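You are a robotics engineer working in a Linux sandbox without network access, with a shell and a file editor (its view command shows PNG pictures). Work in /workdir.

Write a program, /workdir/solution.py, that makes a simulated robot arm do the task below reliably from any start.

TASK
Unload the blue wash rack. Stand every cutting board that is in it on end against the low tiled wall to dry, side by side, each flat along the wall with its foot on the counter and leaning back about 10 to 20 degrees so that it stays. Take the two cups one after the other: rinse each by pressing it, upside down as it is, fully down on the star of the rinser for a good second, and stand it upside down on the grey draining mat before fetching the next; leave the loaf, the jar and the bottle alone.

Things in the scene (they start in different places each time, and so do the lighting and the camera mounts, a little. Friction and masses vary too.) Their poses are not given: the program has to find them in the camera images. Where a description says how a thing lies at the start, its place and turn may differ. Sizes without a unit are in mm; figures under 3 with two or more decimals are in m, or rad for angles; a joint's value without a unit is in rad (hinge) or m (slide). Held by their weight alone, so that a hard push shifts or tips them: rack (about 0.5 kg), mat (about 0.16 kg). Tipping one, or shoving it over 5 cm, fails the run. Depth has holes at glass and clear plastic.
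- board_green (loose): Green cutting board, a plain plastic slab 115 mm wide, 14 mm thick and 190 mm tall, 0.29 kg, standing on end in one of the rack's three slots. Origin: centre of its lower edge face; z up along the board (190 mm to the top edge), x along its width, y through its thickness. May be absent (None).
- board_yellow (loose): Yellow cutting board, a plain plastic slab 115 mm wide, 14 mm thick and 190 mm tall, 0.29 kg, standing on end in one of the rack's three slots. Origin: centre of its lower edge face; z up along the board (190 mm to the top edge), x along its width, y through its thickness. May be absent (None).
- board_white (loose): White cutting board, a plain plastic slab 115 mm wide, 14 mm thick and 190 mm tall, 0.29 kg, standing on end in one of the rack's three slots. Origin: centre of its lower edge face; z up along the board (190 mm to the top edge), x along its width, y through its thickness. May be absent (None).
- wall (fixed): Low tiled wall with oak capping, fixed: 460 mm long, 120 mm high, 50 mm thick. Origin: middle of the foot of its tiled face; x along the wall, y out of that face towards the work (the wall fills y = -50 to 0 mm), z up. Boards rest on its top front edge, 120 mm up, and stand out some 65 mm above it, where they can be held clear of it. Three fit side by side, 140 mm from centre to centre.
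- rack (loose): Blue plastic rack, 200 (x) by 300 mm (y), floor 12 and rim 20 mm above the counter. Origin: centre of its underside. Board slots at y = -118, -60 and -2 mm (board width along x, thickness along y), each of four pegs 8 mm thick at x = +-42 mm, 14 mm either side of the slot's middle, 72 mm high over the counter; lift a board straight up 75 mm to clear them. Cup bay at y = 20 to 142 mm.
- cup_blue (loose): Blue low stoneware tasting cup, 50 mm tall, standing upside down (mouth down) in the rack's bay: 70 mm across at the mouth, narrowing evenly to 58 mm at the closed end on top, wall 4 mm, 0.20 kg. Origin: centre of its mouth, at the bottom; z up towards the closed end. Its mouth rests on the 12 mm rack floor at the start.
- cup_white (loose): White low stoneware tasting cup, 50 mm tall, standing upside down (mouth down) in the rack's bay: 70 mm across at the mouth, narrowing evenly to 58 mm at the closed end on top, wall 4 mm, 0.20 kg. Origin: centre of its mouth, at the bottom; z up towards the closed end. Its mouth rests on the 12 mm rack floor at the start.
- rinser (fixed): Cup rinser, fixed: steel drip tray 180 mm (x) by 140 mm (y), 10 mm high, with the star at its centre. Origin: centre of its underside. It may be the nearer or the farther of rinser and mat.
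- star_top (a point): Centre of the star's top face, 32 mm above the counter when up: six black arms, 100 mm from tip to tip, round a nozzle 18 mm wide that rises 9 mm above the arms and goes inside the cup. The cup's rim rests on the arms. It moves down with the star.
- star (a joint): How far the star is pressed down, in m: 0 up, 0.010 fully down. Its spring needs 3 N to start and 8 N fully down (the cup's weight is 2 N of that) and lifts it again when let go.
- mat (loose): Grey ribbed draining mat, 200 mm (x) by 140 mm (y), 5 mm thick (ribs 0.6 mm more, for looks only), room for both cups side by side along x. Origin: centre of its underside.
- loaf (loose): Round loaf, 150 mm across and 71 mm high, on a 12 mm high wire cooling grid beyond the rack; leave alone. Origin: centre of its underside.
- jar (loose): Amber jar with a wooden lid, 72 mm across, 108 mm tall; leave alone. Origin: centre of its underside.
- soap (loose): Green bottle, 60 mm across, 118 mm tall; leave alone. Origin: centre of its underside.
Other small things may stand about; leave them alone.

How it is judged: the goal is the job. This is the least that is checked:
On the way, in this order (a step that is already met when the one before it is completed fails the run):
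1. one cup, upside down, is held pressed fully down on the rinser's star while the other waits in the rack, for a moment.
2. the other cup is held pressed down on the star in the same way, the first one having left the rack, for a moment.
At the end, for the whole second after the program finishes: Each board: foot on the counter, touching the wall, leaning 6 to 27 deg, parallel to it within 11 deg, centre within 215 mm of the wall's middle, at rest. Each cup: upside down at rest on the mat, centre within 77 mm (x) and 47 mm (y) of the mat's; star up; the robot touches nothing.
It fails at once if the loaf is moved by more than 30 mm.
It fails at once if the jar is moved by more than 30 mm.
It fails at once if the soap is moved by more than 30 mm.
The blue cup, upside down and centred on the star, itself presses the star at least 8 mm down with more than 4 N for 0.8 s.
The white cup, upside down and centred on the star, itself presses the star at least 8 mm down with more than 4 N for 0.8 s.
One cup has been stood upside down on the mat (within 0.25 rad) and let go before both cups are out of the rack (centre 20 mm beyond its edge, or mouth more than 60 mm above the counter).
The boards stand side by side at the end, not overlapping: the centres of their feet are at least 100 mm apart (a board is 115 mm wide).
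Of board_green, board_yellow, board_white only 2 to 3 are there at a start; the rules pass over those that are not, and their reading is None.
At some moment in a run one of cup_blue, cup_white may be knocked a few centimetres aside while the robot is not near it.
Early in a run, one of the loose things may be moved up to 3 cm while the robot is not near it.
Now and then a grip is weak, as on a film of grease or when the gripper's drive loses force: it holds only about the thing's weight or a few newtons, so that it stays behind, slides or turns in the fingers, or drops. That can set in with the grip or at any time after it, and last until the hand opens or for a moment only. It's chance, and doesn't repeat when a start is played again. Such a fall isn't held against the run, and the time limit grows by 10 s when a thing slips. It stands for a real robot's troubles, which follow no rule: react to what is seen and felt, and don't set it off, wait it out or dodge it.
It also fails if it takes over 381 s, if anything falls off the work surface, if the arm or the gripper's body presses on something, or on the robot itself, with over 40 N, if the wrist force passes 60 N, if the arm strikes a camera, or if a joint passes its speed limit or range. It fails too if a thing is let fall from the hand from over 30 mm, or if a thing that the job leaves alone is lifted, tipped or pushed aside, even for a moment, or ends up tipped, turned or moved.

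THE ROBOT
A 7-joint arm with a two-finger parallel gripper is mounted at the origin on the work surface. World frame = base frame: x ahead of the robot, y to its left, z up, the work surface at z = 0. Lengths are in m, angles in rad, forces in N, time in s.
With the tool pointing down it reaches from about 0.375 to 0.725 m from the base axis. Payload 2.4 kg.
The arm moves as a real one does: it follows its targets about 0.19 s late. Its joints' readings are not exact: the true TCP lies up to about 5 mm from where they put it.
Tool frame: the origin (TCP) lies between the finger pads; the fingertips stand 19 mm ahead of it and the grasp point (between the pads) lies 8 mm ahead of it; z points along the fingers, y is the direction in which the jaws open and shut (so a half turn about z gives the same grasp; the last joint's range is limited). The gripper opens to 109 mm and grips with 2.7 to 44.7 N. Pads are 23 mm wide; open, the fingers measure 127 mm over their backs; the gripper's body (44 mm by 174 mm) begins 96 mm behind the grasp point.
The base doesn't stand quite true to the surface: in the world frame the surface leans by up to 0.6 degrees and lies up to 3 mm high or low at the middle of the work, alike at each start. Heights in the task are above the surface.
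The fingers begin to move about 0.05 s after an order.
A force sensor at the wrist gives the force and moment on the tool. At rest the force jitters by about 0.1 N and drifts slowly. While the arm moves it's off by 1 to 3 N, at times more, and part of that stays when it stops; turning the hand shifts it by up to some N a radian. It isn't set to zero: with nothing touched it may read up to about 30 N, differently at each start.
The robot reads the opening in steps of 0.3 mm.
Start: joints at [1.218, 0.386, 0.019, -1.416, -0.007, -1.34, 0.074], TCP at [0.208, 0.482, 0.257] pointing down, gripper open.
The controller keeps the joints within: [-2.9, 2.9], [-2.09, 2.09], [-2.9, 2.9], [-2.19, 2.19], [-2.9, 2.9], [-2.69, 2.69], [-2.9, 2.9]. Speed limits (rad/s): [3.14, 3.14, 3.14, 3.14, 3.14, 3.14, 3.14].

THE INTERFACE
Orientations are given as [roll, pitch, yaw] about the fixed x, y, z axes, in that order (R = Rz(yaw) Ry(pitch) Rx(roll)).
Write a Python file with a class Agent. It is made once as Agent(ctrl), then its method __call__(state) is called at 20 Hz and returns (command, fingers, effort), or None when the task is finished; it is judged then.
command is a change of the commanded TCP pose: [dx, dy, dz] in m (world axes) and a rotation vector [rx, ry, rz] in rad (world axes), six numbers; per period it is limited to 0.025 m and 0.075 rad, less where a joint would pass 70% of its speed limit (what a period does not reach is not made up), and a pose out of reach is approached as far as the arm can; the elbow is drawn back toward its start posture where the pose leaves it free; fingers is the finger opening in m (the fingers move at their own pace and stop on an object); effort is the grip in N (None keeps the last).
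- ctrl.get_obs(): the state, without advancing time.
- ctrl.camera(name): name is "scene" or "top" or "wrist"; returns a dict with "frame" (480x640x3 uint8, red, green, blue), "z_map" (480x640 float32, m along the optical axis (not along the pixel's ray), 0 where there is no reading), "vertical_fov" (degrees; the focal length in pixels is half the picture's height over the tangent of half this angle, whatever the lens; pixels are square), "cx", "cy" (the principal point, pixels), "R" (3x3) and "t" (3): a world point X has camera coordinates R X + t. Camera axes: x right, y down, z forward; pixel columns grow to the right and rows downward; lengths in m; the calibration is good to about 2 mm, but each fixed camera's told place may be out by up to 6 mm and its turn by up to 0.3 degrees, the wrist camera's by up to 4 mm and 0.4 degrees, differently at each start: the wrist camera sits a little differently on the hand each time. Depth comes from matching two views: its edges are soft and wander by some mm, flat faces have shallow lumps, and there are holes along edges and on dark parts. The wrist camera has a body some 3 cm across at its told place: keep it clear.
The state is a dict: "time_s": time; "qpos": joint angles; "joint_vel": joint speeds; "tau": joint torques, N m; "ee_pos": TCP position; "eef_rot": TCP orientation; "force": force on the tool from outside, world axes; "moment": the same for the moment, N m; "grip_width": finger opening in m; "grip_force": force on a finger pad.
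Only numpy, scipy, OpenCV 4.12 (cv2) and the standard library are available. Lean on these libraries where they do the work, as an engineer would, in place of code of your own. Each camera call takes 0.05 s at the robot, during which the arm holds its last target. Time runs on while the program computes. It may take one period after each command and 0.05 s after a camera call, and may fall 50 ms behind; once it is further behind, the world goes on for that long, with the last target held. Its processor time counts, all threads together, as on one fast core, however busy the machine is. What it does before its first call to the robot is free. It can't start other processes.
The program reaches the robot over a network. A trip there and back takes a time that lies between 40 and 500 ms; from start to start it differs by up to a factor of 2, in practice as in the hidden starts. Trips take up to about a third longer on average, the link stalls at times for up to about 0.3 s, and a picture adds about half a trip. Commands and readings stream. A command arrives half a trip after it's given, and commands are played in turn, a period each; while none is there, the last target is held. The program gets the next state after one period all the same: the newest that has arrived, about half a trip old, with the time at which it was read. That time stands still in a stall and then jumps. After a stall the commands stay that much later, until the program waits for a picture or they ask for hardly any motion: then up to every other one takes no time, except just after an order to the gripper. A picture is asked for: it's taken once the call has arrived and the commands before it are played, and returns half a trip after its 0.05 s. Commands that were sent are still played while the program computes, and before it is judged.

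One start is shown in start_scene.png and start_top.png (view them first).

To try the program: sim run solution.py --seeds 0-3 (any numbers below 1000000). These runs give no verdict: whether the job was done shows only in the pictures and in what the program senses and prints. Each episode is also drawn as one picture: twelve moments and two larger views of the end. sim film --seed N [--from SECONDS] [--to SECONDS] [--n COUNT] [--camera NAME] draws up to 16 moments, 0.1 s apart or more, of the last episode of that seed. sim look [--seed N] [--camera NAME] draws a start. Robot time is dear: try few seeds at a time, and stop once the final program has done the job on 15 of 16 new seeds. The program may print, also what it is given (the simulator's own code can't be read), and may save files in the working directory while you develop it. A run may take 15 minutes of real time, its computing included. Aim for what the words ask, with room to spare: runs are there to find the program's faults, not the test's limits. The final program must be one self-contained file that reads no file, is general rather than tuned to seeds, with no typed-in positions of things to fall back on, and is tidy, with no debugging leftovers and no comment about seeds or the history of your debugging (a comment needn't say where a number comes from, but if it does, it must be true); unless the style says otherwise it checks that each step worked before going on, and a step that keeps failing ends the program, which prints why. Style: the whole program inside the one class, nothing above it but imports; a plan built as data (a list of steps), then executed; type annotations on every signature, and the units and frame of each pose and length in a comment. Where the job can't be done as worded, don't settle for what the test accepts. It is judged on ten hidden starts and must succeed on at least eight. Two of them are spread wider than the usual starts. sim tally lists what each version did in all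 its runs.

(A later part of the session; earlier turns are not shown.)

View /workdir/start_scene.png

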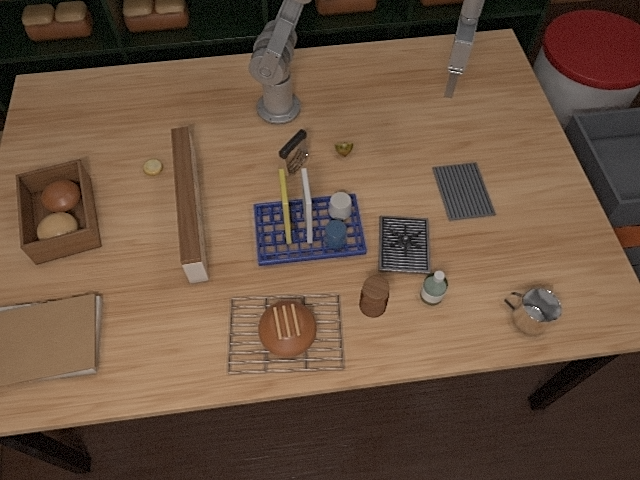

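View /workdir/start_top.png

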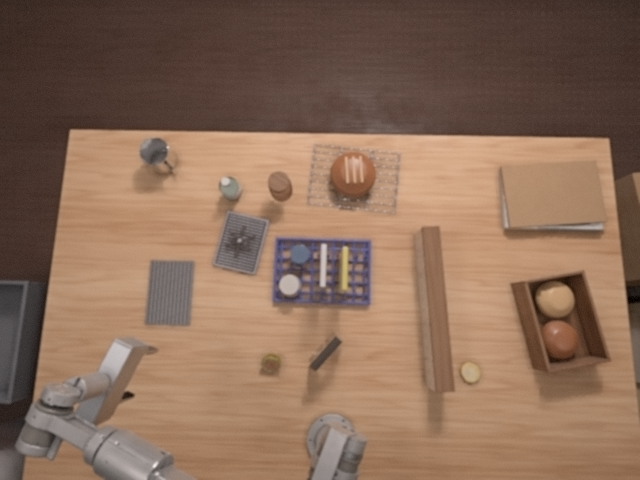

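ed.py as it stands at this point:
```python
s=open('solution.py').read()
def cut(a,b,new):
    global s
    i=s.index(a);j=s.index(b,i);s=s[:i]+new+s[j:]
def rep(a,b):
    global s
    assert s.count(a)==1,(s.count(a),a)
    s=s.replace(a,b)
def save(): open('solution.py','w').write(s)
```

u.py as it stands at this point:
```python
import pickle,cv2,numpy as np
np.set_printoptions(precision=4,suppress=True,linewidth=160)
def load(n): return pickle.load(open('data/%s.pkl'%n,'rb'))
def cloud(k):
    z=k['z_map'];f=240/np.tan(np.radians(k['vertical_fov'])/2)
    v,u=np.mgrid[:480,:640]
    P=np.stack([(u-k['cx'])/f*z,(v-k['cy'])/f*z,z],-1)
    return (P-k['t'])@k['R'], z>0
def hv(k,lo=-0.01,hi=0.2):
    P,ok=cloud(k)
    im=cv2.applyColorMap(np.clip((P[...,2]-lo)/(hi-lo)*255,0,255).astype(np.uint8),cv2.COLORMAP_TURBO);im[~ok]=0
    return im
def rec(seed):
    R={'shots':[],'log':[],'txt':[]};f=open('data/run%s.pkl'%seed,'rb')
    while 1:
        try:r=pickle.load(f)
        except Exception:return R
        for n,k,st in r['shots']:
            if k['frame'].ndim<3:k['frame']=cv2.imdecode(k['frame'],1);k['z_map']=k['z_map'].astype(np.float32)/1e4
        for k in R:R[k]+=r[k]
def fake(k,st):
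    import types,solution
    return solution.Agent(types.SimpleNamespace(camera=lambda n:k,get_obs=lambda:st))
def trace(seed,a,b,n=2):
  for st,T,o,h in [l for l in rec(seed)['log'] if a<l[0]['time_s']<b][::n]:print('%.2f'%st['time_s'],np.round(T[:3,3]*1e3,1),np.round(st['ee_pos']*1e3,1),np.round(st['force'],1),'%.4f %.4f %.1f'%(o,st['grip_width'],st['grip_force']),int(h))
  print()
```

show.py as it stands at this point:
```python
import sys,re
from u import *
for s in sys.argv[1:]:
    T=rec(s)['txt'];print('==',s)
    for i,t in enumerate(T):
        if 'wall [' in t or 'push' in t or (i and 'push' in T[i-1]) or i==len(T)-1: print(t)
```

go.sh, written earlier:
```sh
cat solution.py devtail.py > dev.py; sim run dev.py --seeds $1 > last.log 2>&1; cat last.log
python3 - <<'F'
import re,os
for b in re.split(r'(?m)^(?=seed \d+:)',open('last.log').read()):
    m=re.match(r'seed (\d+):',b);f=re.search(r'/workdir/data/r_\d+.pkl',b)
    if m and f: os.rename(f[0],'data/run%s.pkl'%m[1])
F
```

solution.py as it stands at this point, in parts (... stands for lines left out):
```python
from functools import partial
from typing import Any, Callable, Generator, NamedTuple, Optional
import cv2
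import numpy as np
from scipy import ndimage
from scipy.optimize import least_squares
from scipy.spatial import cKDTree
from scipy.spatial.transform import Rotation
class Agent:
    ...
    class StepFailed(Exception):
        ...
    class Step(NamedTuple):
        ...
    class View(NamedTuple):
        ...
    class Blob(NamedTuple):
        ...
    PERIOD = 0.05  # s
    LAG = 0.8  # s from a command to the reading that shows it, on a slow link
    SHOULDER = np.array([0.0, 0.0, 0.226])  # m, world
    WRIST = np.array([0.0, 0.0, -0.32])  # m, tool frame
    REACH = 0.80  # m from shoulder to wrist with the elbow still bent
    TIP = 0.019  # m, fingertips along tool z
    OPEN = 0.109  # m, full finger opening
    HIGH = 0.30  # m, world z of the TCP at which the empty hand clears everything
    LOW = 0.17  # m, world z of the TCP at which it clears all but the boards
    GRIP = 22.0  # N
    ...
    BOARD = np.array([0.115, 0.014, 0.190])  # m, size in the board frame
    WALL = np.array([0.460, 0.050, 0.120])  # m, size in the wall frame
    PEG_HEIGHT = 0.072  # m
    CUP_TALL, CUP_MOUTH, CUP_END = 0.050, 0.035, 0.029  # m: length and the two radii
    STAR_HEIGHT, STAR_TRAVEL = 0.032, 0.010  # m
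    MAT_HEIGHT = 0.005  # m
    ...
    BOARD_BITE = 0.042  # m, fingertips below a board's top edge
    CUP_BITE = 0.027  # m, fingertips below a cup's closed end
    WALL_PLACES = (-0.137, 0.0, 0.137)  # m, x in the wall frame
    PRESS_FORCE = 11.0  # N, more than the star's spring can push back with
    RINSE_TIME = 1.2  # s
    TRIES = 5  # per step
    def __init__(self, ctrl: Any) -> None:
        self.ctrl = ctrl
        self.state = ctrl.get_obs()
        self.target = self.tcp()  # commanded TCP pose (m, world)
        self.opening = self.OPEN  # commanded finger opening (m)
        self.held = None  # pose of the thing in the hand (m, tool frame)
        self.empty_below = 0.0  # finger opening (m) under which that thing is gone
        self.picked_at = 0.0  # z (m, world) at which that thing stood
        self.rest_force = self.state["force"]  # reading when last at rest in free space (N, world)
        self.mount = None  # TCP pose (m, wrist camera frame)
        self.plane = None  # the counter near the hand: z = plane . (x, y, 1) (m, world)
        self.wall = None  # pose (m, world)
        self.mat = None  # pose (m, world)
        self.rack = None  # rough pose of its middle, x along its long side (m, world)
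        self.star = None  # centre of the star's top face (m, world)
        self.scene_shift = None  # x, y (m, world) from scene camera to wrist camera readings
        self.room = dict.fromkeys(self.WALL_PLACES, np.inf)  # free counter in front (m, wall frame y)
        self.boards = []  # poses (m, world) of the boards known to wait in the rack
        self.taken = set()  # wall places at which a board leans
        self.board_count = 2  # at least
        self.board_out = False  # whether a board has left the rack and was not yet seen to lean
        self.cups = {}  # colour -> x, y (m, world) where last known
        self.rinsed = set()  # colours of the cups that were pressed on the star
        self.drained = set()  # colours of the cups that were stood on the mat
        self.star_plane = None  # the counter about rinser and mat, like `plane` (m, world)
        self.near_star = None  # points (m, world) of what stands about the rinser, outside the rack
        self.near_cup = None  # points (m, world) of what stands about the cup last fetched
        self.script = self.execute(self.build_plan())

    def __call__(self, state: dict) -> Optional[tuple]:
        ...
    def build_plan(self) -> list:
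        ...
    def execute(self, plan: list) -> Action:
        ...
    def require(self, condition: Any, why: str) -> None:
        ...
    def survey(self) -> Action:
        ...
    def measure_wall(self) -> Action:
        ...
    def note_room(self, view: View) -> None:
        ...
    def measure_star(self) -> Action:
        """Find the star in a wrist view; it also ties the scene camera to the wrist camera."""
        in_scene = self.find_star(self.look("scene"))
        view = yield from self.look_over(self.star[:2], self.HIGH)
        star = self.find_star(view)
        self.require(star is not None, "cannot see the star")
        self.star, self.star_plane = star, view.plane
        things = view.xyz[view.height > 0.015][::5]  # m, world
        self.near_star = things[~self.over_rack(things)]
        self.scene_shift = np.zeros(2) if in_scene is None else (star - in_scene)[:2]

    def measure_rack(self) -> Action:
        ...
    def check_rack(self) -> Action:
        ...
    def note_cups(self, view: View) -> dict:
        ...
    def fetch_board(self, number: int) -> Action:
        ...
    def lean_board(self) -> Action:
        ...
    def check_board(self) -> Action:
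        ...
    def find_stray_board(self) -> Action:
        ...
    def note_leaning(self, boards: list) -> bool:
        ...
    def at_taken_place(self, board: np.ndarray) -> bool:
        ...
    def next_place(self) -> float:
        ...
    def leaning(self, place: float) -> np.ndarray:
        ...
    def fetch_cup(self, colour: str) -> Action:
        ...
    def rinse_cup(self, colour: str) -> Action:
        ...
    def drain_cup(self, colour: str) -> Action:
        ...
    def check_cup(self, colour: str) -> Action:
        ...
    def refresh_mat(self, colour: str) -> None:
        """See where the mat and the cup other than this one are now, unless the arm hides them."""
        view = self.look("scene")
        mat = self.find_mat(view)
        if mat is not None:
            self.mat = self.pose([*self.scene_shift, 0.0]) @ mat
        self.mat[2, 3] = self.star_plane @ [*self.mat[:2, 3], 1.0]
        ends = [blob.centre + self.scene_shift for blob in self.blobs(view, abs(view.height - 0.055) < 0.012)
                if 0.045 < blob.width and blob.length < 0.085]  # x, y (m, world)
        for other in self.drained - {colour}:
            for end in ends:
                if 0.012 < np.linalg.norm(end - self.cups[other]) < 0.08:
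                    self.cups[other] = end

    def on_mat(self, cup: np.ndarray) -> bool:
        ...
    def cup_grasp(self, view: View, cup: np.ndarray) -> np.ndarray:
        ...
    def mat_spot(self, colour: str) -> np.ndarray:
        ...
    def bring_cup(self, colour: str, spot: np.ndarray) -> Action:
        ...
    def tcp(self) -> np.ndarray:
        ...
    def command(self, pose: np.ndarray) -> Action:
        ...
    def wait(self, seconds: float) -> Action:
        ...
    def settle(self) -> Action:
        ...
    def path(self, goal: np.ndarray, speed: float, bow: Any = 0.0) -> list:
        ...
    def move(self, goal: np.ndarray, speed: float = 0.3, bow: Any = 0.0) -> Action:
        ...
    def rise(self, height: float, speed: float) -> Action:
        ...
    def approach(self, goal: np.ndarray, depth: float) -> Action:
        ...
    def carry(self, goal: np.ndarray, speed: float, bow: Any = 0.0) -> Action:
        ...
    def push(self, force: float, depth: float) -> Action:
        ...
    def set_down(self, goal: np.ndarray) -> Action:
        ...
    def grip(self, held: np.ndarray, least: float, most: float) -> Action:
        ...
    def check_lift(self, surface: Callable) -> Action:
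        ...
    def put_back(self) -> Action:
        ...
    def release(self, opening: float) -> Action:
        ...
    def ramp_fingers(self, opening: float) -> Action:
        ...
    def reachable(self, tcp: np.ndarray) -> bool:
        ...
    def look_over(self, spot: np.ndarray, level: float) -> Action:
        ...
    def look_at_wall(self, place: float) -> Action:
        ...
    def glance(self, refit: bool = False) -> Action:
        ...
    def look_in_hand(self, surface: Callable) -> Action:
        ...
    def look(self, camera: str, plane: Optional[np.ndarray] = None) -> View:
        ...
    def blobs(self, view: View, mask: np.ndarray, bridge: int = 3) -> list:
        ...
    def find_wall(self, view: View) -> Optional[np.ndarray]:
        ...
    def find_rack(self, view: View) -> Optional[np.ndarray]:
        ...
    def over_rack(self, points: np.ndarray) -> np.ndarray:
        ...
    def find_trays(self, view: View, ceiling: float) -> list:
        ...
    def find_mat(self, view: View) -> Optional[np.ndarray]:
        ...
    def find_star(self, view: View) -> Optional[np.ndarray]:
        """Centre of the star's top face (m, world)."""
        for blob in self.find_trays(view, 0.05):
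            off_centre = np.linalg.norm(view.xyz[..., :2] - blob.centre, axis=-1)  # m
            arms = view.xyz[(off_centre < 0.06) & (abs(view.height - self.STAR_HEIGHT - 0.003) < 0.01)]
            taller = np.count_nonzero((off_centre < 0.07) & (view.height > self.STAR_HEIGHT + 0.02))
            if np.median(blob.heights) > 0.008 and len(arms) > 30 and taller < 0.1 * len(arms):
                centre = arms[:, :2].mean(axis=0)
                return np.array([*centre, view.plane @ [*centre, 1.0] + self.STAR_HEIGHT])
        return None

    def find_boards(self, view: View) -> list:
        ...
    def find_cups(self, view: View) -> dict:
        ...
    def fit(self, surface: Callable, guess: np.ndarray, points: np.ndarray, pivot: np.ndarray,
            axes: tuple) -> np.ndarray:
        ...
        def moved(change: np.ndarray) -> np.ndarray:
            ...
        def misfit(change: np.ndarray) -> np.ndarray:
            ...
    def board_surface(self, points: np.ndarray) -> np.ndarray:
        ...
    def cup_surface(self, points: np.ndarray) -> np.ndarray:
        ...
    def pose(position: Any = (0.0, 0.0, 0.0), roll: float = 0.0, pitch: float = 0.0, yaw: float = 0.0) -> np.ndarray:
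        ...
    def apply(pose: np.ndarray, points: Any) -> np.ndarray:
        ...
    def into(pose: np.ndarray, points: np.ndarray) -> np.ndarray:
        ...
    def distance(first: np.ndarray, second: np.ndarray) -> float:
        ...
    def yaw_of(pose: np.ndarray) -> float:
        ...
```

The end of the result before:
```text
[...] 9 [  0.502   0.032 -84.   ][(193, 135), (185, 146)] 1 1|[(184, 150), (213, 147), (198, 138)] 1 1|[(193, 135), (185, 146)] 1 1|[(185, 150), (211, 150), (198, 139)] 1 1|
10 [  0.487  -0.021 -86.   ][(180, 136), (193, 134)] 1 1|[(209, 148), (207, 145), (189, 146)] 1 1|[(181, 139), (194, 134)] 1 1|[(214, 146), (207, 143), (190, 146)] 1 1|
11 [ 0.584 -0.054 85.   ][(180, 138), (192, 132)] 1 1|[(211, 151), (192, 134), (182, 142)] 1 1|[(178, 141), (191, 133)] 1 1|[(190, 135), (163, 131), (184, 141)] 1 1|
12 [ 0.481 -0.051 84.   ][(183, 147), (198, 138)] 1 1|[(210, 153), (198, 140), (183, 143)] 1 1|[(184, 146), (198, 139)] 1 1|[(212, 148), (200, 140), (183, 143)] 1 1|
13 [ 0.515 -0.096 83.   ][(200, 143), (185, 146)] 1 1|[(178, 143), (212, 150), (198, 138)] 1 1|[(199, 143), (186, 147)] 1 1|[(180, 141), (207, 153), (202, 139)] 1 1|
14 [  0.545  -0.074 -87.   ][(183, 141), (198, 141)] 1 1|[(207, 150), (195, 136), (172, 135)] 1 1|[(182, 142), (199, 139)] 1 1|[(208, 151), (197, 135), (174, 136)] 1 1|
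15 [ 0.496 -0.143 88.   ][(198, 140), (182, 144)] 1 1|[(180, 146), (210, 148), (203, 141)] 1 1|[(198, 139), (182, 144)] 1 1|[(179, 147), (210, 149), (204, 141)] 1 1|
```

```bash
cd /workdir; python3 - <<'E'
from ed import *
rep('''        self.scene_shift = np.zeros(2) if in_scene is None else (star - in_scene)[:2]
''','''        if in_scene is not None and np.linalg.norm((star - in_scene)[:2]) < 0.02:
            self.scene_shift = (star - in_scene)[:2]
''')
rep("self.scene_shift = None","self.scene_shift = np.zeros(2)")
rep('''        if mat is not None:
            self.mat = self.pose([*self.scene_shift''','''        if mat is not None and self.distance(mat, self.mat) < 0.06:
            self.mat = self.pose([*self.scene_shift''')
rep("if np.median(blob.heights) > 0.008 and len","if 0.008 < np.median(blob.heights) < 0.017 and len")
save()
from u import *
for i in range(16):
  d=load('s%d'%i);print(i,end=' ');rack=None;o=[]
  for c in('top','scene','top2','scene2'):
    a=fake(d[c],d['st']);v=a.look(c)
    if rack is None: rack=a.find_rack(v)
    a.rack=rack;o.append([*a.find_mat(v)[:2,3],*a.find_star(v)[:2]])
  print(np.ptp(o,axis=0),[(b.centre,np.median(b.heights).round(3)) for b in a.find_trays(v,.05) if b.length>.206])
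E
time bash go.sh 30-37; python3 show.py {30..37} | grep -v -e inhand
```

```text
0 [0.012  0.0025 0.0099 0.0028] [(array([ 0.3291, -0.6742]), np.float64(0.032))]
1 [0.0042 0.0085 0.0085 0.0094] [(array([ 0.3401, -0.6734]), np.float64(0.034))]
2 [0.0073 0.0073 0.0085 0.0108] []
3 [0.005  0.0062 0.0035 0.0061] []
4 [0.0043 0.0014 0.0061 0.003 ] [(array([ 0.3383, -0.6771]), np.float64(0.036))]
5 [0.0027 0.0032 0.0054 0.0112] [(array([ 0.3382, -0.6796]), np.float64(0.035))]
6 [0.0056 0.0014 0.0051 0.0054] [(array([ 0.3475, -0.6749]), np.float64(0.036))]
7 [0.0011 0.0055 0.0025 0.0098] [(array([ 0.3322, -0.6716]), np.float64(0.033))]
8 [0.0052 0.0005 0.0129 0.0054] []
9 [0.01   0.0035 0.012  0.0044] [(array([ 0.3386, -0.6694]), np.float64(0.035))]
10 [0.0027 0.0067 0.003  0.0099] [(array([ 0.3442, -0.6685]), np.float64(0.036)), (array([0.4487, 0.4683]), np.float64(0.006))]
11 [0.0067 0.0051 0.0067 0.0095] []
12 [0.001  0.0038 0.002  0.0137] [(array([ 0.3433, -0.6762]), np.float64(0.033))]
13 [0.0045 0.0052 0.0054 0.0065] [(array([ 0.3376, -0.6729]), np.float64(0.031))]
14 [0.0029 0.0012 0.0017 0.0078] [(array([ 0.342 , -0.6681]), np.float64(0.037))]
15 [0.0009 0.0003 0.0031 0.0026] [(array([ 0.3362, -0.6701]), np.float64(0.034))]
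seed 30: ran (97.47 s, 0.96 s of it while the program computed)
  peaks (forces smoothed over 0.04 s; joint_speed as a share of its limit): {'wrist_N': 24.15, 'joint_speed': 0.37}
  printed:
    /workdir/data/r_4428761653.pkl
    46.9 s, rinse the blue cup and stand it on the mat: it slid in the fingers
    Done: the boards lean on the wall and both cups are rinsed and on the mat.
seed 31: ran (134.7 s, 0.89 s of it while the program computed)
  peaks (forces smoothed over 0.04 s; joint_speed as a share of its limit): {'wrist_N': 17.4, 'joint_speed': 0.47}
  printed:
    /workdir/data/r_5603554596.pkl
    Done: the boards lean on the wall and both cups are rinsed and on the mat.
seed 32: ran (98.35 s, 1.35 s of it while the program computed)
  peaks (forces smoothed over 0.04 s; joint_speed as a share of its limit): {'wrist_N': 17.27, 'joint_speed': 0.32}
  printed:
    /workdir/data/r_4672566147.pkl
    67.2 s, rinse the white cup and stand it on the mat: it slid in the fingers
    73.6 s, rinse the white cup and stand it on the mat: it slid in the fingers
    Done: the boards lean on the wall and both cups are rinsed and on the mat.
seed 33: ran (99.62 s, 0.96 s of it while the program computed)
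  peaks (forces smoothed over 0.04 s; joint_speed as a share of its limit): {'wrist_N': 14.91, 'joint_speed': 0.37}
  printed:
    /workdir/data/r_4427598012.pkl
    25.6 s, stand board 2 against the wall: it slid in the fingers
    Done: the boards lean on the wall and both cups are rinsed and on the mat.
seed 34: ran (109.22 s, 1.31 s of it while the program computed)
  peaks (forces smoothed over 0.04 s; joint_speed as a share of its limit): {'wrist_N': 17.45, 'joint_speed': 0.33}
  printed:
    /workdir/data/r_6538727872.pkl
    56.1 s, rinse the blue cup and stand it on the mat: it slid in the fingers
    62.6 s, rinse the blue cup and stand it on the mat: it slid in the fingers
    Done: the boards lean on the wall and both cups are rinsed and on the mat.
seed 35: ran (81.51 s, 1.14 s of it while the program computed)
  peaks (forces smoothed over 0.04 s; joint_speed as a share of its limit): {'wrist_N': 18.86, 'joint_speed': 0.28}
  printed:
    /workdir/data/r_5008553648.pkl
    Done: the boards lean on the wall and both cups are rinsed and on the mat.
seed 36: ran (102.14 s, 0.97 s of it while the program computed)
  peaks (forces smoothed over 0.04 s; joint_speed as a share of its limit): {'wrist_N': 19.07, 'joint_speed': 0.34}
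  printed:
    /workdir/data/r_4322642572.pkl
    Done: the boards lean on the wall and both cups are rinsed and on the mat.
seed 37: ran (98.55 s, 1.35 s of it while the program computed)
  peaks (forces smoothed over 0.04 s; joint_speed as a share of its limit): {'wrist_N': 18.62, 'joint_speed': 0.43}
  printed:
    /workdir/data/r_1097507472.pkl
    Done: the boards lean on the wall and both cups are rinsed and on the mat.
seed 30 drawn, picture: /workdir/pics/film_41_30.png
seed 31 drawn, picture: /workdir/pics/film_41_31.png
seed 32 drawn, picture: /workdir/pics/film_41_32.png
seed 33 drawn, picture: /workdir/pics/film_41_33.png
seed 34 drawn, picture: /workdir/pics/film_41_34.png
seed 35 drawn, picture: /workdir/pics/film_41_35.png
seed 36 drawn, picture: /workdir/pics/film_41_36.png
seed 37 drawn, picture: /workdir/pics/film_41_37.png
8 run
== 30
7.5 wall [ 448.2 -313.6    2.5] [ 0.  -1.   0.9] [   inf 0.1026 0.0921]
19.6 push True 3.6 -0.9 2.4
22.6 boards(wall) ['[-135.5   41.6    2. ] [16.4  0.2  0. ]']
33.6 push True 4.0 -0.2 1.9
36.6 boards(wall) ['[ 1.2 40.8  1.1] [15.9  0.1  0.1]']
60.2 push True 4.8 -0.1 11.3
68.0 push True 3.4 -1.1 2.9
70.2 cups(mat) {'blue': '[48.5 -0.1  5.3] [ 0.2 -1.   5.8]'}
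82.4 push True 5.4 -0.1 11.5
90.2 push True 5.2 0.3 2.9
92.4 cups(mat) {'blue': '[47.8  0.5  5.8] [ 0.  -1.2  5.5]', 'white': '[-43.6   1.1   4. ] [ 0.1 -1.1  5.5]'}
95.9 cups(mat) {'blue': '[45.  -5.7  5.6] [-0.1 -1.2  4.7]', 'white': '[-46.   -2.9   3.9] [ 0.5 -0.9  4.7]'}
== 31
7.4 wall [ 543.1 -426.6    5.4] [ 0.  -0.6 -0.4] [   inf 0.1795 0.1749]
19.7 push True 5.2 1.1 4.1
22.4 boards(wall) ['[-136.8   39.6    0. ] [15.3  0.2 -0. ]']
33.0 push True 4.6 0.8 2.9
35.7 boards(wall) ['[-0.1 40.4  0.4] [15.1  0.2 -0. ]']
46.9 push True 4.2 0.4 3.0
49.6 boards(wall) ['[148.2  41.6   1. ] [15.2  0.2 -0.1]']
73.9 push True 3.8 -1.4 6.2
89.2 push True 1.6 -1.0 3.1
91.2 cups(mat) {'blue': '[47.4 -2.6  4.9] [-0.4 -0.9 -2.6]'}
112.7 push True 1.6 -1.3 4.7
127.9 push True 2.2 0.2 2.5
129.9 cups(mat) {'blue': '[47.2 -2.2  4.8] [-0.4 -0.7 -2.9]', 'white': '[-44.4  -2.8   3.5] [-0.3 -1.  -2.9]'}
133.2 cups(mat) {'blue': '[45.4 -2.7  5.7] [-0.4 -0.7 -2.2]', 'white': '[-46.8  -3.2   4.4] [-0.4 -0.8 -2.2]'}
== 32
7.5 wall [ 358.2 -368.2    4.5] [ 0.  -0.7 -2. ] [   inf 0.1197 0.1153]
19.8 push True 3.0 -0.7 3.6
22.7 boards(wall) ['[-136.5   41.3    1.6] [16.9  0.3  0.1]']
33.8 push True 3.0 -0.8 3.0
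36.5 boards(wall) ['[ 0.6 40.4  1.3] [16.1  0.2  0.1]']
50.8 push True 4.4 -0.5 11.0
58.0 push True 4.2 -0.0 2.6
60.1 cups(mat) {'blue': '[-44.6  -0.1   4.1] [ 0.1 -0.8  1. ]'}
84.6 push True 4.4 -0.3 11.3
91.6 push True 3.0 -1.1 2.0
93.6 cups(mat) {'white': '[51.1  0.2  5.1] [ 0.1 -0.8  1.6]', 'blue': '[-40.5  -0.3   4. ] [ 0.1 -0.6  1.6]'}
96.8 cups(mat) {'white': '[51.9 -0.9  5.5] [ 0.2 -0.8  1.5]', 'blue': '[-39.9  -1.9   4.4] [-0.1 -0.6  1.5]'}
== 33
6.6 wall [ 518.9 -368.4    4.1] [-0.  -0.8 -2.5] [0.1218 0.1242 0.1478]
17.7 push True 3.0 -0.7 3.9
20.3 boards(wall) ['[-136.5   39.9    1.5] [16.   0.2  0. ]']
37.2 push True 3.4 -0.3 5.7
39.9 boards(wall) ['[ 0.8 41.4  1.4] [16.2  0.1 -0.1]']
49.9 push True 3.0 -0.9 3.5
52.6 boards(wall) ['[143.   41.3   1.9] [15.7  0.3  0.1]']
66.5 push True 4.2 -0.7 11.6
73.2 push True 3.2 -0.4 3.5
75.1 cups(mat) {'blue': '[-44.4   0.    4.5] [ 0.2 -0.9 -4.8]'}
86.6 push True 4.2 -0.6 10.3
93.2 push True 2.6 -1.4 4.3
95.2 cups(mat) {'white': '[47.6  0.2  5.7] [ 0.1 -0.9 -4.3]', 'blue': '[-44.   -0.2   4.4] [ 0.2 -0.8 -4.3]'}
98.1 cups(mat) {'white': '[48.1 -3.4  5.6] [ 0.2 -0.9 -4.3]', 'blue': '[-43.9  -4.4   4.3] [-0.  -1.  -4.3]'}
== 34
6.8 wall [ 407.1 -310.4    4. ] [ 0.  -0.7  1.5] [   inf 0.0695 0.0718]
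18.9 push True 3.6 -0.3 4.5
21.8 boards(wall) ['[-135.9   39.     1.2] [14.9  0.2 -0. ]']
32.1 push True 3.6 -0.2 2.2
35.0 boards(wall) ['[ 1.1 39.6  1.4] [15.   0.1  0.1]']
45.3 push True 4.0 -0.2 4.1
48.0 boards(wall) ['[138.3  39.3   1.2] [14.8  0.1 -0. ]']
73.8 push True 4.2 -0.7 11.7
81.2 push True 4.2 -0.4 9.1
83.3 cups(mat) {'blue': '[47.5 -0.6  4.6] [-0.1 -0.9  4.4]'}
95.1 push True 4.2 -0.5 11.0
102.4 push True 4.8 0.9 3.1
104.5 cups(mat) {'blue': '[48.4 -0.9  4.6] [-0.3 -0.7  4.7]', 'white': '[-44.6  -0.8   3.2] [-0.4 -0.9  4.7]'}
107.7 cups(mat) {'blue': '[47.  -0.8  5.6] [-0.5 -0.8  4.6]', 'white': '[-45.    0.2   4.2] [-0.3 -0.9  4.6]'}
== 35
6.2 wall [ 431.6 -336.3    0.4] [ 0.  -0.7  4.3] [   inf 0.0591 0.0587]
17.9 push True 3.0 -0.8 4.0
20.6 boards(wall) ['[-135.8   40.1    1.3] [15.5  0.2 -0. ]']
30.9 push True 3.2 -0.9 2.7
33.7 boards(wall) ['[ 1.6 39.3  1.2] [15.2  0.1 -0.1]']
46.7 push True 3.6 -0.7 11.3
54.2 push True 4.0 -0.0 2.2
56.2 cups(mat) {'blue': '[-44.4  -0.    4. ] [ 0.2 -0.8  0.8]'}
67.3 push True 4.2 -0.5 12.1
74.8 push True 3.6 -1.0 4.4
76.9 cups(mat) {'white': '[51.   0.4  5. ] [ 0.2 -0.7  0.4]', 'blue': '[-40.7  -0.7   4. ] [ 0.3 -0.9  0.4]'}
80.0 cups(mat) {'white': '[48.7  3.7  5.5] [ 0.2 -1.   0.2]', 'blue': '[-42.6   2.3   4.5] [ 0.1 -0.4  0.2]'}
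== 36
7.0 wall [ 451.8 -443.9    3.6] [ 0.  -1.  -0.9] [   inf 0.1474 0.1573]
19.6 push True 4.2 0.2 3.4
22.4 boards(wall) ['[-136.1   40.3    0.9] [15.8  0.2 -0. ]']
33.9 push True 5.2 0.8 3.7
36.7 boards(wall) ['[ 0.6 39.9  0.2] [15.5  0.2 -0.1]']
48.4 push True 5.2 1.2 2.7
51.2 boards(wall) ['[144.   39.5  -0.4] [15.1  0.1  0. ]']
65.6 push True 5.4 0.3 11.7
73.3 push True 3.4 -0.7 2.2
75.5 cups(mat) {'blue': '[-43.6  -0.1   5. ] [-0.1 -1.1 -4.3]'}
87.6 push True 5.6 0.4 11.5
95.1 push True 2.4 -1.7 2.3
97.3 cups(mat) {'white': '[48.1  0.1  6. ] [-0.1 -1.  -4.2]', 'blue': '[-43.4  -0.5   4.3] [-0.1 -1.  -4.2]'}
100.5 cups(mat) {'white': '[53.9 -2.3  5.8] [ 0.1 -1.2 -5.9]', 'blue': '[-37.2  -0.6   4.1] [-0.3 -1.3 -5.9]'}
== 37
7.0 wall [ 575.  -356.8    3.6] [ 0.  -0.9  1.8] [0.0847 0.0674 0.3137]
18.4 push True 4.0 -0.3 3.3
21.3 boards(wall) ['[-60.7 220.9 -13.3] [ -0.6   2.6 -19.8]', '[-58.8 167.9  10.3] [-0.5  0.1 -7.9]', '[-136.1   39.3    1.3] [15.   0.1 -0.1]']
31.4 push True 4.0 0.2 3.0
34.2 boards(wall) ['[ 1.4 39.5  0.8] [14.8  0.1 -0.2]', '[-42.4 224.5   9.3] [-0.6  0.4 -7.9]']
45.3 push True 5.0 1.1 1.6
48.0 boards(wall) ['[144.6  39.9  -0.1] [14.5  0.1 -0. ]']
62.1 push True 4.2 -0.4 10.8
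69.7 push True 4.2 0.1 3.3
71.8 cups(mat) {'blue': '[47.9 -1.   4.1] [-0.1 -0.9 -3.1]'}
83.9 push True 4.2 -0.2 10.6
91.4 push True 5.6 1.5 3.2
93.6 cups(mat) {'blue': '[48.6 -1.1  4.5] [-0.2 -1.  -3.3]', 'white': '[-44.4  -1.1   2.7] [-0.2 -1.  -3.3]'}
97.0 cups(mat) {'blue': '[44.4 -2.3  5.8] [-0.1 -1.  -3.5]', 'white': '[-48.8  -2.1   3.9] [-0.2 -1.2 -3.5]'}

real	26m0.089s
user	0m0.198s
sys	0m0.106s
```

```bash
cd /workdir; stat -c '%n %w %y' data/run3[0-3].pkl; python3 - <<'E'
from u import *
R=rec(31);print('\n'.join(t for t in R['txt'] if 36<float(t.split()[0])<92))
trace(31,58,90,14)
for s in(32,34): print('\n'.join(t for t in rec(s)['txt'] if 52<float(t.split()[0])<80))
ims=[]
for s,t in((31,49.6),(36,51.2),(37,48)):
    n,k,st=min(rec(s)['shots'],key=lambda x:abs(x[2]['time_s']-t));ims.append(k['frame'][...,::-1])
cv2.imwrite('pics/a.png',np.hstack(ims))
E
```

View /workdir/pics/film_41_31.png

View /workdir/pics/a.png

```text
data/run30.pkl 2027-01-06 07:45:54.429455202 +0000 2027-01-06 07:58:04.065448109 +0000
data/run31.pkl 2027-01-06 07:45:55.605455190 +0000 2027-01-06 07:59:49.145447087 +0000
data/run32.pkl 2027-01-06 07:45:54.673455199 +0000 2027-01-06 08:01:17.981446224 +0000
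data/run33.pkl 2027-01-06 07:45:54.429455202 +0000 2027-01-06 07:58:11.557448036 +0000
37.7 boards(wall) ['[ 29.5 323.9  11.9] [-1.4 -0.1 -4.9]']
40.9 inhand [-72.8   6.1 151.5] [180.  -25.1  -0. ] 0.014 21.7
44.8 inhand [-73.1   6.1 151.7] [180. -25.  -0.] 0.014 21.8
46.9 push True 4.2 0.4 3.0
49.6 boards(wall) ['[148.2  41.6   1. ] [15.2  0.2 -0.1]']
51.5 cups(mat) {'blue': '[  88.8 -385.9   12.7] [-0.4 -0.8 -2.1]', 'white': '[  24.2 -363.7   11.7] [-0.7 -0.9 -2.1]'}
51.5 boards(wall) []
53.5 cups(mat) {'blue': '[  88.6 -384.4   13.9] [-0.5 -0.9 -2.1]', 'white': '[  23.3 -362.2   12.8] [-0.3 -0.6 -2.1]'}
58.0 inhand [-4.8  4.3 43. ] [-179.5   -0.4  -50. ] 0.0625 21.7
64.5 inhand [-4.8  4.7 43.1] [-179.6   -0.3  -50. ] 0.0625 21.7
73.9 push True 3.8 -1.4 6.2
76.5 inhand [-4.9  4.7 43.1] [-179.6   -0.3  -50. ] 0.0625 21.7
81.8 inhand [-4.8  4.5 43.1] [-179.6   -0.3  -50. ] 0.0625 21.7
89.2 push True 1.6 -1.0 3.1
91.2 cups(mat) {'blue': '[47.4 -2.6  4.9] [-0.4 -0.9 -2.6]'}
58.03 [638.1 -17.8  78.3] [638.9 -17.7  78.3] [-10.8  -5.8  -1.1] 0.0000 0.0625 21.7 1
58.74 [638.1 -17.8 130.5] [639.  -17.8  87.2] [-10.7  -5.2  -1.9] 0.0000 0.0625 21.7 1
59.42 [638.1 -17.8 227.4] [639.3 -17.8 153.4] [-10.5  -5.6  -0.5] 0.0000 0.0625 21.7 1
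60.14 [638.1 -17.8 320.8] [639.  -17.7 249.9] [-11.6  -5.5  -1.7] 0.0000 0.0625 21.7 1
60.82 [638.1 -17.8 362.6] [638.4 -17.8 336.3] [-10.8  -4.9  -0.9] 0.0000 0.0625 21.7 1
61.54 [604.4  74.3 362.6] [638.4 -13.8 362.2] [-10.   -6.5  -1.7] 0.0000 0.0625 21.7 1
62.24 [531.5 273.7 362.6] [593.2 110.3 364. ] [-10.2  -6.2  -1.4] 0.0000 0.0625 21.7 1
62.88 [461.7 464.9 362.6] [522.1 297.1 365.7] [-9.6 -5.4 -1. ] 0.0000 0.0625 21.7 1
63.64 [436.2 534.7 362.6] [450.6 492.1 366.7] [-10.6  -5.4  -1.4] 0.0000 0.0625 21.7 1
64.98 [436.2 534.7 359.6] [437.6 534.  363.7] [-11.   -5.5  -1.3] 0.0000 0.0625 21.7 1
65.71 [436.2 534.7 346.4] [437.5 534.2 358.2] [-10.7  -5.   -0.7] 0.0000 0.0625 21.7 1
66.41 [436.2 534.7 324.4] [437.5 534.2 342.4] [-11.4  -5.3  -0.9] 0.0000 0.0625 21.7 1
67.03 [436.2 534.7 295.8] [437.6 534.1 323.3] [-10.4  -5.7  -0.7] 0.0000 0.0625 21.7 1
67.79 [436.2 534.8 262.5] [437.6 534.2 291.5] [-10.2  -5.2  -0.6] 0.0000 0.0625 21.7 1
68.48 [436.2 534.8 226.5] [437.5 534.3 258.1] [-10.2  -5.   -1. ] 0.0000 0.0625 21.7 1
69.18 [436.2 534.9 189.9] [437.5 534.3 223.7] [-10.8  -4.3  -0.8] 0.0000 0.0625 21.7 1
69.90 [436.2 534.9 154.7] [437.5 534.4 184.5] [-10.7  -5.1  -0.6] 0.0000 0.0625 21.7 1
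70.61 [436.2 535.  122.8] [437.5 534.4 154.8] [-10.7  -5.3  -0.9] 0.0000 0.0625 21.7 1
71.31 [436.2 535.   96.3] [437.4 534.5 123.2] [-10.4  -5.3  -0.8] 0.0000 0.0625 21.7 1
72.02 [436.2 535.   77.3] [437.5 534.4  96.6] [-10.8  -5.2  -1.2] 0.0000 0.0625 21.7 1
72.66 [436.2 535.   67.7] [437.5 534.5  79.2] [-10.4  -4.9  -0.7] 0.0000 0.0625 21.7 1
73.39 [436.2 535.1  65.1] [437.6 534.5  69.5] [-11.3  -5.2   5.8] 0.0000 0.0625 22.1 1
74.09 [436.2 535.1  63.1] [437.7 534.5  68.3] [-12.2  -6.6  12.1] 0.0000 0.0625 22.5 1
74.79 [436.2 535.1  63.1] [437.7 534.5  68.2] [-13.5  -7.8  17.5] 0.0000 0.0625 22.8 1
75.45 [436.2 535.1  89.9] [437.7 534.5  68.1] [-12.9  -7.6  18.4] 0.0000 0.0625 22.9 1
77.16 [436.2 535.1 102.3] [437.5 534.5  97.1] [-11.   -5.4  -1.3] 0.0000 0.0625 21.7 1
77.88 [436.2 535.1 171.7] [437.5 534.5 116. ] [-11.9  -4.5  -1.4] 0.0000 0.0625 21.7 1
78.58 [436.2 535.1 273. ] [437.5 534.8 198.2] [-10.5  -5.1  -0.7] 0.0000 0.0625 21.7 1
79.26 [436.2 535.1 350.3] [437.9 534.1 294.7] [-11.1  -4.6  -0.6] 0.0000 0.0625 21.7 1
79.90 [470.4 494.4 362.6] [438.8 533.4 360. ] [-11.3  -5.7  -0.8] 0.0000 0.0625 21.7 1
80.67 [578.4 366.4 362.6] [473.1 493.2 363.8] [-10.9  -5.   -1.5] 0.0000 0.0625 21.7 1
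82.14 [579.3 365.3 360.3] [580.9 364.5 362.4] [-10.7  -4.6  -1.2] 0.0000 0.0625 21.7 1
82.84 [579.3 365.3 343.5] [580.6 365.8 356.4] [-10.5  -5.3  -0.9] 0.0000 0.0625 21.7 1
83.54 [579.3 365.3 313.5] [581.  364.5 338.2] [-11.2  -5.1  -0.7] 0.0000 0.0625 21.7 1
84.22 [579.3 365.3 274. ] [581.  364.5 306.9] [-10.4  -5.9  -0.5] 0.0000 0.0625 21.7 1
84.94 [579.3 365.3 229. ] [581.2 364.2 265.2] [-11.3  -5.3  -1.2] 0.0000 0.0625 21.7 1
85.65 [579.3 365.3 182.3] [581.  364.5 221.2] [-11.3  -6.   -0.8] 0.0000 0.0625 21.7 1
86.32 [579.3 365.3 137.5] [581.  364.5 175.7] [-11.2  -5.5  -0.8] 0.0000 0.0625 21.7 1
87.03 [579.3 365.2  98.7] [580.9 364.5 131.1] [-10.5  -5.7  -1.1] 0.0000 0.0625 21.7 1
87.75 [579.3 365.2  69.4] [580.9 364.4  92.3] [-11.2  -5.9  -0.5] 0.0000 0.0625 21.7 1
88.44 [579.3 365.2  53.7] [580.9 364.4  65.6] [-10.7  -5.3  -0.8] 0.0000 0.0625 21.7 1
89.12 [579.3 365.2  50.4] [580.8 364.3  53. ] [-11.3  -5.3   1. ] 0.0000 0.0625 21.9 1
89.85 [579.3 365.2  78.1] [581.2 364.5  49.7] [-10.6  -4.8   1.2] 0.0880 0.0737 0.0 0

53.5 inhand [-0.6  1.4 43.3] [-180.    -0.1    0. ] 0.062 21.7
55.9 inhand [-0.7  1.4 43.4] [-180.    -0.1    0. ] 0.062 21.7
58.0 push True 4.2 -0.0 2.6
60.1 cups(mat) {'blue': '[-44.6  -0.1   4.1] [ 0.1 -0.8  1. ]'}
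62.7 cups(mat) {'white': '[ -47.6 -484.3   10.3] [-0.1 -0.6  1. ]'}
66.7 inhand [ 0.   1.2 59.6] [-180.     0.3    0. ] 0.0574 21.7
69.0 cups(mat) {'white': '[ -38.7 -485.9   10.4] [-0.  -0.7  1.8]'}
73.0 inhand [-0.5  1.  57.6] [-180.     0.3    0. ] 0.0581 21.7
75.5 cups(mat) {'white': '[ -42.4 -486.7   10.4] [-0.1 -0.7  1.5]'}
79.7 inhand [-1.   1.2 43.6] [-180.    -0.1    0. ] 0.0617 21.7
55.6 inhand [-1.1  0.5 60.6] [-180.    -0.1    0. ] 0.0576 22.0
58.0 cups(mat) {'white': '[ 100.8 -232.6   11.8] [-0.3 -0.7  4.7]', 'blue': '[  -0.6 -237.8   10.6] [-0.3 -0.9  4.7]'}
62.0 inhand [-0.1  0.3 59.8] [-180.    -0.1    0. ] 0.0576 22.0
64.5 cups(mat) {'white': '[  99.8 -231.2   11.8] [-0.4 -0.7  4.6]', 'blue': '[  -1.4 -238.6   10.6] [-0.2 -0.9  4.6]'}
68.5 inhand [-0.9  0.5 43.5] [-180.    -0.3    0. ] 0.062 21.7
71.7 inhand [-0.9  0.6 43.6] [-180.    -0.3    0. ] 0.062 21.7
73.8 push True 4.2 -0.7 11.7
76.6 inhand [-1.   0.6 43.6] [-180.    -0.3    0. ] 0.062 21.7
79.1 inhand [-0.9  0.6 43.6] [-180.    -0.3    0. ] 0.062 21.7
```

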